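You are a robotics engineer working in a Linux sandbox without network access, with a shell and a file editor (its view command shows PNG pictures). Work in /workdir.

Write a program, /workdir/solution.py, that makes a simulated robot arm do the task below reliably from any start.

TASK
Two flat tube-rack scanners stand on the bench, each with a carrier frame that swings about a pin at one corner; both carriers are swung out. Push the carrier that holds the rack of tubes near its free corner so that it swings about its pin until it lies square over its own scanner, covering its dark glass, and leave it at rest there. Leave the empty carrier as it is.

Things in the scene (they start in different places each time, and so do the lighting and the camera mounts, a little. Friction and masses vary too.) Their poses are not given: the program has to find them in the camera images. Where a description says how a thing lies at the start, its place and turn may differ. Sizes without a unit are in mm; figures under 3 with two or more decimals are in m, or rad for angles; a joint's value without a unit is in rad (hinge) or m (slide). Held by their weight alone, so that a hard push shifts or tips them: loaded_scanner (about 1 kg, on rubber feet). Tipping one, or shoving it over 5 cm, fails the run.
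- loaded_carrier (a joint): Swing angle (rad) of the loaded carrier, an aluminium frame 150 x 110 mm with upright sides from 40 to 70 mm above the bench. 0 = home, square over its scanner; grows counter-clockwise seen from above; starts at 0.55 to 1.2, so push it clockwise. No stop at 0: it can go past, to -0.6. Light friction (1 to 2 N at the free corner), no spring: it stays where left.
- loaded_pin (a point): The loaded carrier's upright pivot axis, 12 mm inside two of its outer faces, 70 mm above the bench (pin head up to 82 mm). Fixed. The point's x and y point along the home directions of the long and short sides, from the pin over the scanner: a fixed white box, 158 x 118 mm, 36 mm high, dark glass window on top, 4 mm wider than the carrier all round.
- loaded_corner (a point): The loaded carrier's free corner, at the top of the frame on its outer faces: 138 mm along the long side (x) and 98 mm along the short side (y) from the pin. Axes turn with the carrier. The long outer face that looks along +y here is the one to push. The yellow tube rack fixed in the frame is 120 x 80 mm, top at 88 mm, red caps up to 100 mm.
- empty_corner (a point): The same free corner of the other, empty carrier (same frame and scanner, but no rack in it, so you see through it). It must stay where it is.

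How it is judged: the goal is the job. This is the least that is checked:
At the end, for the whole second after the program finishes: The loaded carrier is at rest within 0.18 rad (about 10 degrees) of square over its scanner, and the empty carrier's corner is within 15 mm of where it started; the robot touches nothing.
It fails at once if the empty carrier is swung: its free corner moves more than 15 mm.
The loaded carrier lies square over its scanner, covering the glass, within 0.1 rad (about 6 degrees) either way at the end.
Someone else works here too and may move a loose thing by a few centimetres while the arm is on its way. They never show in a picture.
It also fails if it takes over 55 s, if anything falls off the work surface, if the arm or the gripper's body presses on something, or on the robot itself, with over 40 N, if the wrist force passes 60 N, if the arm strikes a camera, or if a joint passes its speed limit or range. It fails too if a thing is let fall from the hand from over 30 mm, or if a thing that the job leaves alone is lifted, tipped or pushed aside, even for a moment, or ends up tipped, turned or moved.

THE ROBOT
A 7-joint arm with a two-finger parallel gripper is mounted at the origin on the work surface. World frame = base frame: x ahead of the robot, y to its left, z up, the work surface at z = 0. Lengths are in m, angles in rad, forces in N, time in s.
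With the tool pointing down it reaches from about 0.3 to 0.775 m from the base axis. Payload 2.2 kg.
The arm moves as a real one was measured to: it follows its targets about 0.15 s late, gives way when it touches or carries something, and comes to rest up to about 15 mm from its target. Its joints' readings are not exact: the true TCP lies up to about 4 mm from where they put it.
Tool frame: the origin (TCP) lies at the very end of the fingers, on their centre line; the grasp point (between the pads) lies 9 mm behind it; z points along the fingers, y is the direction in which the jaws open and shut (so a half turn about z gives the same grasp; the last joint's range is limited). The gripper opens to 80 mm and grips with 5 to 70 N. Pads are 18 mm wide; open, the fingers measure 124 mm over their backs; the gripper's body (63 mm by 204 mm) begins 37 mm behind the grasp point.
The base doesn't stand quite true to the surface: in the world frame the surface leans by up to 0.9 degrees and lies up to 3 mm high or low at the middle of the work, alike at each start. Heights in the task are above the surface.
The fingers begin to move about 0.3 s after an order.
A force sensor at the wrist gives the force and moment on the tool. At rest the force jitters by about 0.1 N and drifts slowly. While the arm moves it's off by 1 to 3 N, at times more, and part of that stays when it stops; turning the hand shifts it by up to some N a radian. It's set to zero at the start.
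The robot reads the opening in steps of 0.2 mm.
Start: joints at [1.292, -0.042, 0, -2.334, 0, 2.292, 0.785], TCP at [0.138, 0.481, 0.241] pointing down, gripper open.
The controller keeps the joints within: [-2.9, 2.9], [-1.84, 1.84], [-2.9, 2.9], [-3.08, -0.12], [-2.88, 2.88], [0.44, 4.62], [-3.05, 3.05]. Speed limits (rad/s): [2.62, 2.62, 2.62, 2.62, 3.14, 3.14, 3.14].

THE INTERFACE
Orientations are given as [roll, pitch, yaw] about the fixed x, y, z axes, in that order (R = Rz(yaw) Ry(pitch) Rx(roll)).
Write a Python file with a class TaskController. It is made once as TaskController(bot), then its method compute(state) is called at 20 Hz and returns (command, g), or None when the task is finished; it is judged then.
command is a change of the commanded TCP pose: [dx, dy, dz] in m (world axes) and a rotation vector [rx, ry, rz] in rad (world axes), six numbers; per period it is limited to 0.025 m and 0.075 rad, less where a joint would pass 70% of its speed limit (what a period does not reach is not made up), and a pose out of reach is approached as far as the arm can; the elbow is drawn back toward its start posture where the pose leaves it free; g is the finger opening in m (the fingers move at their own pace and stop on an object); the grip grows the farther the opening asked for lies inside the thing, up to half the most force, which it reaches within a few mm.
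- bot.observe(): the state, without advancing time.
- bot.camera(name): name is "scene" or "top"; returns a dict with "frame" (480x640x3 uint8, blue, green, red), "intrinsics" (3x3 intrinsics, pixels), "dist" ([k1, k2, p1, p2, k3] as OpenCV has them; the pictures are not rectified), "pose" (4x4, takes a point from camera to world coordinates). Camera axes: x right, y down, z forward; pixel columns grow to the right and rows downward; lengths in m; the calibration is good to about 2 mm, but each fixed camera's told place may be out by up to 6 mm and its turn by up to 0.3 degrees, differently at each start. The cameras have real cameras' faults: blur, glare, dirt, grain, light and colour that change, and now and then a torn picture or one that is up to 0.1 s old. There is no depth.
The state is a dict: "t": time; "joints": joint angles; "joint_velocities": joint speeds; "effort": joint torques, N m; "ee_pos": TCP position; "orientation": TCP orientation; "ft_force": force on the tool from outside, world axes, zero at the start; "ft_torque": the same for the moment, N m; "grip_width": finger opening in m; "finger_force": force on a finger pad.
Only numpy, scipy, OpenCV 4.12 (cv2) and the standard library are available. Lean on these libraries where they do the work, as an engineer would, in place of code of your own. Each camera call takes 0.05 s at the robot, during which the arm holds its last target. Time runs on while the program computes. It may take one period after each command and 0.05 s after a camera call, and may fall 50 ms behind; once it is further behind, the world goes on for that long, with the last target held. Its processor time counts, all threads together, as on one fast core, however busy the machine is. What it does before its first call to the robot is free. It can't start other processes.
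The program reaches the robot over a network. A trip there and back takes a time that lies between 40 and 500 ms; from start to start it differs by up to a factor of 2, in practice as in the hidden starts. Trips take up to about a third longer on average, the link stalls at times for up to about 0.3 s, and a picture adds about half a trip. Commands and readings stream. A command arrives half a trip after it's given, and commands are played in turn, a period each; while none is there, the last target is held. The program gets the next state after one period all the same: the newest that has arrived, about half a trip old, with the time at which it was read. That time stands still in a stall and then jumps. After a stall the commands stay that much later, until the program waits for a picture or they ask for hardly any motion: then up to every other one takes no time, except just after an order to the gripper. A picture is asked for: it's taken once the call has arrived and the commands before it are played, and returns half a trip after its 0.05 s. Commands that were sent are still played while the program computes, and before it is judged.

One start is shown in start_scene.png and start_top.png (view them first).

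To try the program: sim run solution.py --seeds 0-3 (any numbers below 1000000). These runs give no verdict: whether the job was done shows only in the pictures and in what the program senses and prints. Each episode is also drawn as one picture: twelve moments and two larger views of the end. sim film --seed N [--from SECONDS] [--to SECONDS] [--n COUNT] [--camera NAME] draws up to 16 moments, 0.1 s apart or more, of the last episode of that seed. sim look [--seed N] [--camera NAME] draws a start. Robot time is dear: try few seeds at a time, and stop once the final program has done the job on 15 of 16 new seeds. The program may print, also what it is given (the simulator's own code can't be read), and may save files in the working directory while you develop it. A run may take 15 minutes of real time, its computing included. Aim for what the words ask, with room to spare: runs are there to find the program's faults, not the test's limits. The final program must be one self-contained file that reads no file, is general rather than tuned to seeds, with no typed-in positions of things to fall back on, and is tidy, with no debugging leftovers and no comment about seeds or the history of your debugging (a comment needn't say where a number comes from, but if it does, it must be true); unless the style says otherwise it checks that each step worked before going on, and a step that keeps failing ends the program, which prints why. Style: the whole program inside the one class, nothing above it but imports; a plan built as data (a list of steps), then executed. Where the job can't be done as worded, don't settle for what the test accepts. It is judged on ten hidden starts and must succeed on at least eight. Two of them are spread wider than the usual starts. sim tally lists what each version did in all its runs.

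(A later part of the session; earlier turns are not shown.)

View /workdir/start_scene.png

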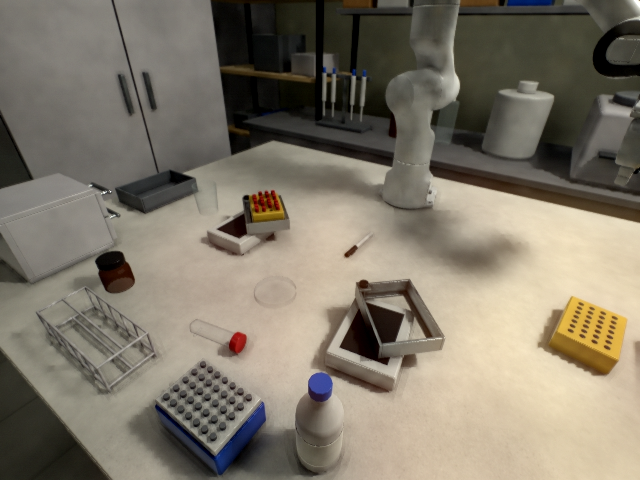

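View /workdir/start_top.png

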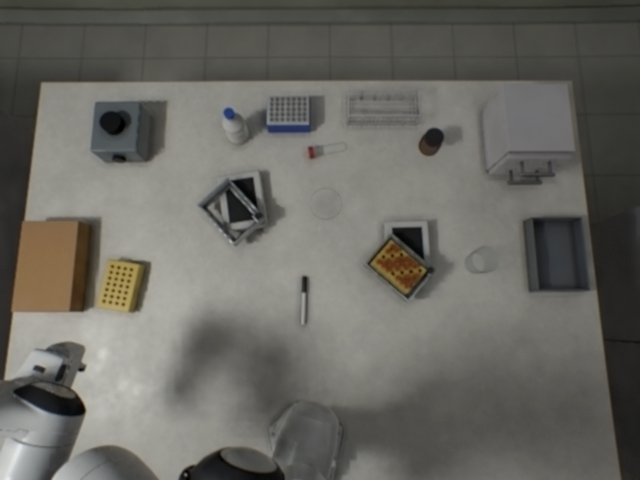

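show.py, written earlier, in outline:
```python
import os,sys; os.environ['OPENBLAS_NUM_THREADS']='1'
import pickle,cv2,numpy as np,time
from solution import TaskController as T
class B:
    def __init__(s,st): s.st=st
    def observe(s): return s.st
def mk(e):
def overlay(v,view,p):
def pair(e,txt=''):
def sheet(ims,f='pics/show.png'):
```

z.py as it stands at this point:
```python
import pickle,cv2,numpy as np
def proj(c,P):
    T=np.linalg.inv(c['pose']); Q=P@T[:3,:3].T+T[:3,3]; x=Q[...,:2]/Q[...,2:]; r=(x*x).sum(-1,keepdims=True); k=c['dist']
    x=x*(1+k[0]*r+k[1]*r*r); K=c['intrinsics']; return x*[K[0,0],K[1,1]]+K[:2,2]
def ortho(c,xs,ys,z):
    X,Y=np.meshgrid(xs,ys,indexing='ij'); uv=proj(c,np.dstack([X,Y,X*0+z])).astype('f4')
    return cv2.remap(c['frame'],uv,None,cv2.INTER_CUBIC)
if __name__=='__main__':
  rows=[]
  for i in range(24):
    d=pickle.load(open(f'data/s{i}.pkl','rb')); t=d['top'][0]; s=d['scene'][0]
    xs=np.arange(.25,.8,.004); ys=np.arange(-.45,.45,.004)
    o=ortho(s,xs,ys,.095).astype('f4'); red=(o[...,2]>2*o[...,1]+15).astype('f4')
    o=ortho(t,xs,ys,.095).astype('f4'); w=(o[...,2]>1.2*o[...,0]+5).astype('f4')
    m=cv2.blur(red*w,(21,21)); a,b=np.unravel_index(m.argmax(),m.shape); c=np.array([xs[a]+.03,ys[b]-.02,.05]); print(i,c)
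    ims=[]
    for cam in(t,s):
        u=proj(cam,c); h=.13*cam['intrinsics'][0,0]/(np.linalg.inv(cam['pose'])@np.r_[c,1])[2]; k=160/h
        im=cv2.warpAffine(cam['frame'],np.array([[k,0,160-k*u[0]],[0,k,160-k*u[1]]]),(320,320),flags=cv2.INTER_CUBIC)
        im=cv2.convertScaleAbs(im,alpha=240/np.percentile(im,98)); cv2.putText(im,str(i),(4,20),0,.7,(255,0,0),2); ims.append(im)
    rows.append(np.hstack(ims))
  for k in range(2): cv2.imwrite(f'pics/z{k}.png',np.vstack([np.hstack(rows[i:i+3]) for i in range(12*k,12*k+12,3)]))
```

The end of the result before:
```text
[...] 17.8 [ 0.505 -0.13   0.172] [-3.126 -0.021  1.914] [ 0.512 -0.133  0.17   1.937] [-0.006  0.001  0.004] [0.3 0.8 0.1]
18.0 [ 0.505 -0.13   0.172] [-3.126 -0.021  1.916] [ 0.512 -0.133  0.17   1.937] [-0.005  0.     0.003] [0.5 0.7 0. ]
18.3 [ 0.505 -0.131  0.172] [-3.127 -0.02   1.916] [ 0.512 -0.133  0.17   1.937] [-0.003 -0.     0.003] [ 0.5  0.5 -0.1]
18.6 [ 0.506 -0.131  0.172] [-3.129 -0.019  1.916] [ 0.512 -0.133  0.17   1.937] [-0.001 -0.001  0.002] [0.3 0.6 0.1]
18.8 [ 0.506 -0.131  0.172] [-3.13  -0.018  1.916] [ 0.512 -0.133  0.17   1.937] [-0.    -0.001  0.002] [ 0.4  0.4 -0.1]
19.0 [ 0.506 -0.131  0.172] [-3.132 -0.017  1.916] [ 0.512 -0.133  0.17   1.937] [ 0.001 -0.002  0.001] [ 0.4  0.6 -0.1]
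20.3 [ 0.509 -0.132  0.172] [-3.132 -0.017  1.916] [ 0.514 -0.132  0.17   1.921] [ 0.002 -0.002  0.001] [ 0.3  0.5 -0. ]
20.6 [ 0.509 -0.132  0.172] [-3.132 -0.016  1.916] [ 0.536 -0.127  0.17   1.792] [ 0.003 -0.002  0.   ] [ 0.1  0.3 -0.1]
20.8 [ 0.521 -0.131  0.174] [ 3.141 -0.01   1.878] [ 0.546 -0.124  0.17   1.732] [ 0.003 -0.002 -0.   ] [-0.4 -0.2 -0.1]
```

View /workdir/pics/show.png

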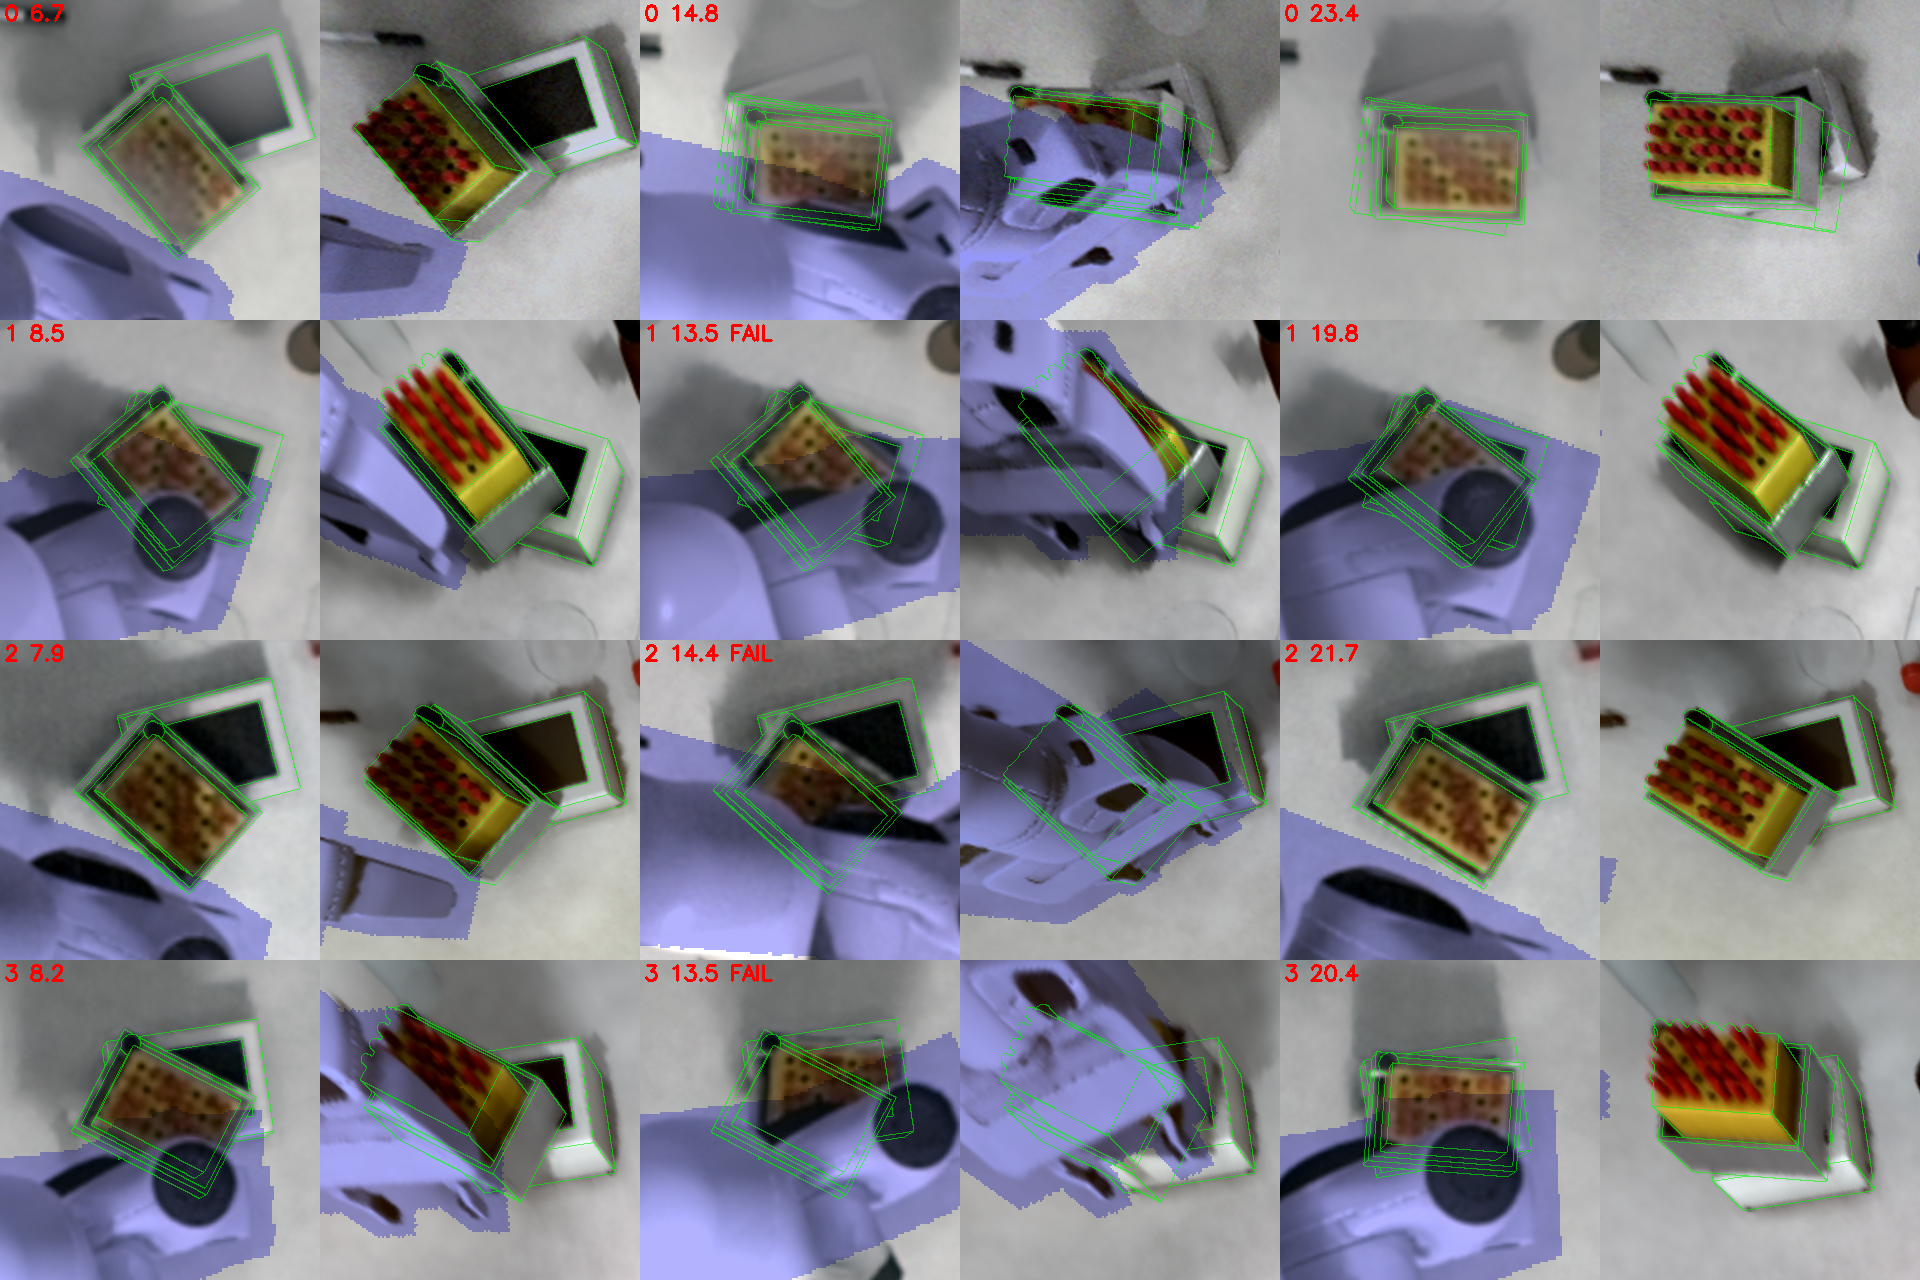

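```bash
cd /workdir; cat > fing.py <<'E'
from show import *
from z import proj
from scipy.spatial.transform import Rotation as R
import itertools
def fing(e,p,txt):
    v=mk(e); st=e['state']; c=e['shots'][1]; u=proj(c,st['ee_pos']+[0,0,.02]); h=.11*332/np.linalg.norm(st['ee_pos']-c['pose'][:3,3]); k=280/h
    im=cv2.warpAffine(c['frame'],np.array([[k,0,280-k*u[0]],[0,k,220-k*u[1]]]),(560,440),flags=cv2.INTER_CUBIC); im=cv2.convertScaleAbs(im,alpha=240/np.percentile(im,98))
    def box(P,col):
        q=((proj(c,P)-u)*k+[280,220]).astype(int)
        for i in range(8):
            for b in(1,2,4):
                if not i&b: cv2.line(im,tuple(map(int,q[i])),tuple(map(int,q[i|b])),col,1)
    for s in(1,-1): box(R.from_euler('xyz',st['orientation']).apply(list(itertools.product((-.009,.009),(s*st['grip_width']/2,s*(st['grip_width']/2+.012)),(-.018,0))))+st['ee_pos'],(0,255,0))
    F=v.FRAME; box(v.place(list(itertools.product(F[:2],F[2:4],F[4:])),p[:2]-.7*e['disp'],p[3]),(255,0,0))
    cv2.putText(im,txt,(4,20),0,.7,(0,0,255),2); print(txt,st['grip_width'],e['disp'],st['ft_force']); return im
if __name__=='__main__':
  ims=[]
  for s,k,n in[(0,2,2),(0,4,4),(1,2,2),(1,3,6),(2,2,2),(2,3,6),(2,9,9),(3,2,2),(3,3,6)]:
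    lk=load(s)[1]; ims.append(fing(lk[k],lk[n]['out'][0],f'{s}:{k}'))
  sheet(ims)
  for s,a,b in[(0,8,13),(2,28,38),(3,9,13)]:
    L,_=load(s); print(s)
    for r in L[(L[:,0]>a)&(L[:,0]<b)][::6]: print(r[0].round(1),r[1:4],r[7:11],r[14:17].round(1))
E
python3 fing.py; sim film --seed 2 --from 8.5 --to 12 --n 12 --camera scene
```

View /workdir/pics/show.png

```text
0:2 0.080028 [0.012 0.005] [-0.788 -0.132  0.041]
0:4 0.080028 [0.012 0.005] [4.64  1.507 4.64 ]
1:2 0.080028 [-0.012  0.003] [0.495 0.471 0.014]
1:3 0.080028 [-0.012  0.003] [1.89  6.3   6.227]
2:2 0.080028 [ 0.004 -0.003] [-0.16   0.021 -0.003]
2:3 0.080028 [ 0.004 -0.003] [-0.152  2.573  1.511]
2:9 0.080028 [ 0.004 -0.003] [2.721 3.525 4.797]
3:2 0.080028 [-0.003 -0.01 ] [-0.036 -0.286 -0.176]
3:3 0.080028 [-0.003 -0.01 ] [3.192 4.172 3.603]
0
8.0 [0.427 0.267 0.054] [0.431 0.269 0.054 1.891] [-0.9  0.  -0.3]
8.4 [0.429 0.269 0.054] [0.44  0.273 0.054 1.828] [-1.5 -0.6  0.5]
8.6 [0.437 0.271 0.055] [0.454 0.276 0.054 1.74 ] [-1.2 -1.1 -0.2]
9.0 [0.449 0.277 0.054] [0.471 0.279 0.054 1.631] [-3.2 -0.1 -0.2]
9.2 [0.464 0.281 0.054] [0.491 0.278 0.054 1.509] [-2.   1.3  0.1]
9.5 [0.483 0.282 0.054] [0.512 0.274 0.054 1.383] [-1.2  2.3 -1. ]
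9.8 [0.505 0.28  0.054] [0.531 0.267 0.054 1.26 ] [-0.7  3.6  0.2]
10.2 [0.526 0.274 0.054] [0.548 0.258 0.054 1.148] [ 0.4  5.  -0.6]
10.4 [0.546 0.264 0.055] [0.562 0.249 0.054 1.056] [0.9 4.5 0.1]
10.8 [0.562 0.254 0.055] [0.571 0.241 0.054 0.989] [1.8 3.1 1.6]
11.0 [0.573 0.244 0.055] [0.576 0.236 0.054 0.951] [3.4 3.9 1.3]
11.4 [0.58  0.237 0.055] [0.576 0.235 0.054 0.944] [2.8 3.4 1.6]
11.6 [0.582 0.233 0.055] [0.576 0.235 0.054 0.944] [3.4 3.6 2.3]
12.0 [0.582 0.234 0.055] [0.576 0.235 0.054 0.944] [3.7 2.5 3.8]
12.2 [0.582 0.234 0.054] [0.576 0.235 0.054 0.944] [4.4 2.3 4.3]
12.6 [0.582 0.234 0.054] [0.576 0.235 0.054 0.944] [5.2 1.9 4.6]
12.8 [0.581 0.235 0.054] [0.576 0.235 0.054 0.944] [4.6 1.5 3.9]
2
28.0 [0.539 0.232 0.055] [0.545 0.221 0.054 1.634] [-0.1 -0.4 -0.1]
28.3 [0.545 0.222 0.055] [0.551 0.221 0.054 1.601] [ 0.2 -0.4  0.3]
28.6 [0.548 0.222 0.055] [0.563 0.221 0.054 1.524] [ 0.2  0.1 -0. ]
28.9 [0.559 0.222 0.055] [0.581 0.219 0.054 1.416] [-0.2  0.4 -0. ]
29.2 [0.577 0.221 0.054] [0.6   0.213 0.054 1.292] [-0.9  0.4  1.3]
29.5 [0.596 0.218 0.054] [0.619 0.203 0.054 1.174] [0.5 2.8 0.8]
29.8 [0.616 0.21  0.054] [0.632 0.193 0.054 1.079] [ 0.   2.9 -0.8]
30.1 [0.632 0.201 0.054] [0.64  0.186 0.054 1.023] [0.5 3.6 1. ]
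30.4 [0.642 0.191 0.054] [0.641 0.185 0.054 1.012] [1.7 2.7 0.7]
30.7 [0.645 0.187 0.054] [0.641 0.185 0.054 1.012] [1.9 3.2 1.1]
31.0 [0.645 0.187 0.054] [0.641 0.185 0.054 1.012] [1.7 3.3 1.1]
31.3 [0.645 0.186 0.054] [0.641 0.185 0.054 1.012] [2.3 3.2 3.1]
31.6 [0.645 0.187 0.054] [0.641 0.185 0.054 1.012] [2.4 3.2 4.2]
31.9 [0.645 0.187 0.054] [0.641 0.185 0.054 1.012] [2.8 3.4 4.4]
32.2 [0.645 0.187 0.054] [0.641 0.185 0.054 1.012] [2.9 3.4 4.5]
33.6 [0.645 0.187 0.054] [0.642 0.185 0.054 1.007] [2.8 3.7 4.6]
33.9 [0.645 0.187 0.054] [0.645 0.182 0.054 0.982] [3.  4.1 4.8]
34.2 [0.645 0.184 0.054] [0.65  0.178 0.054 0.941] [3.  4.4 4.8]
34.5 [0.647 0.179 0.054] [0.656 0.171 0.054 0.888] [2.8 3.9 3.6]
34.8 [0.649 0.172 0.054] [0.663 0.164 0.054 0.832] [2.6 2.8 2.3]
35.1 [0.652 0.167 0.054] [0.668 0.158 0.054 0.782] [1.4 2.8 0.3]
35.4 [0.659 0.16  0.054] [0.671 0.152 0.054 0.745] [0.9 3.2 1.4]
35.7 [0.664 0.154 0.054] [0.673 0.15  0.054 0.727] [1.1 1.9 0.8]
36.0 [0.668 0.151 0.054] [0.673 0.15  0.054 0.726] [0.8 1.6 1.9]
36.3 [0.67  0.149 0.054] [0.673 0.15  0.054 0.726] [0.1 1.1 0.9]
36.6 [0.67  0.149 0.053] [0.673 0.15  0.054 0.726] [-0.   0.6  0.6]
36.9 [0.671 0.148 0.052] [0.673 0.15  0.054 0.726] [-0.1 -0.2  0.1]
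37.2 [0.672 0.148 0.052] [0.673 0.15  0.054 0.726] [-0.1 -0.3  0. ]
3
9.0 [ 0.455 -0.143  0.052] [ 0.457 -0.159  0.054  1.546] [ 0.2  0.7 -0.4]
9.3 [ 0.458 -0.156  0.055] [ 0.461 -0.16   0.054  1.522] [-0.4 -0.8  0. ]
9.6 [ 0.46  -0.16   0.054] [ 0.475 -0.161  0.054  1.44 ] [-0.5  0.2 -0. ]
9.9 [ 0.47  -0.161  0.055] [ 0.494 -0.167  0.054  1.323] [-0.7 -0.6  0.3]
10.2 [ 0.486 -0.164  0.055] [ 0.512 -0.177  0.054  1.21 ] [-0.9  1.3  0.5]
10.5 [ 0.506 -0.171  0.055] [ 0.523 -0.185  0.054  1.135] [-1.5  1.4  0.9]
10.8 [ 0.523 -0.18   0.055] [ 0.525 -0.187  0.054  1.12 ] [0.2 3.1 1.5]
11.1 [ 0.531 -0.186  0.055] [ 0.525 -0.187  0.054  1.12 ] [2.3 3.4 1.9]
11.4 [ 0.532 -0.186  0.055] [ 0.525 -0.187  0.054  1.12 ] [2.5 3.8 3. ]
11.7 [ 0.532 -0.186  0.054] [ 0.525 -0.187  0.054  1.12 ] [2.8 4.1 3.6]
12.0 [ 0.531 -0.186  0.054] [ 0.525 -0.187  0.054  1.12 ] [3.  4.3 3.4]
12.3 [ 0.531 -0.187  0.054] [ 0.525 -0.187  0.054  1.12 ] [3.2 4.1 3.8]
12.6 [ 0.53  -0.188  0.053] [ 0.525 -0.187  0.054  1.12 ] [3.2 4.2 3.5]
picture: /workdir/pics/part_0_2.png
```

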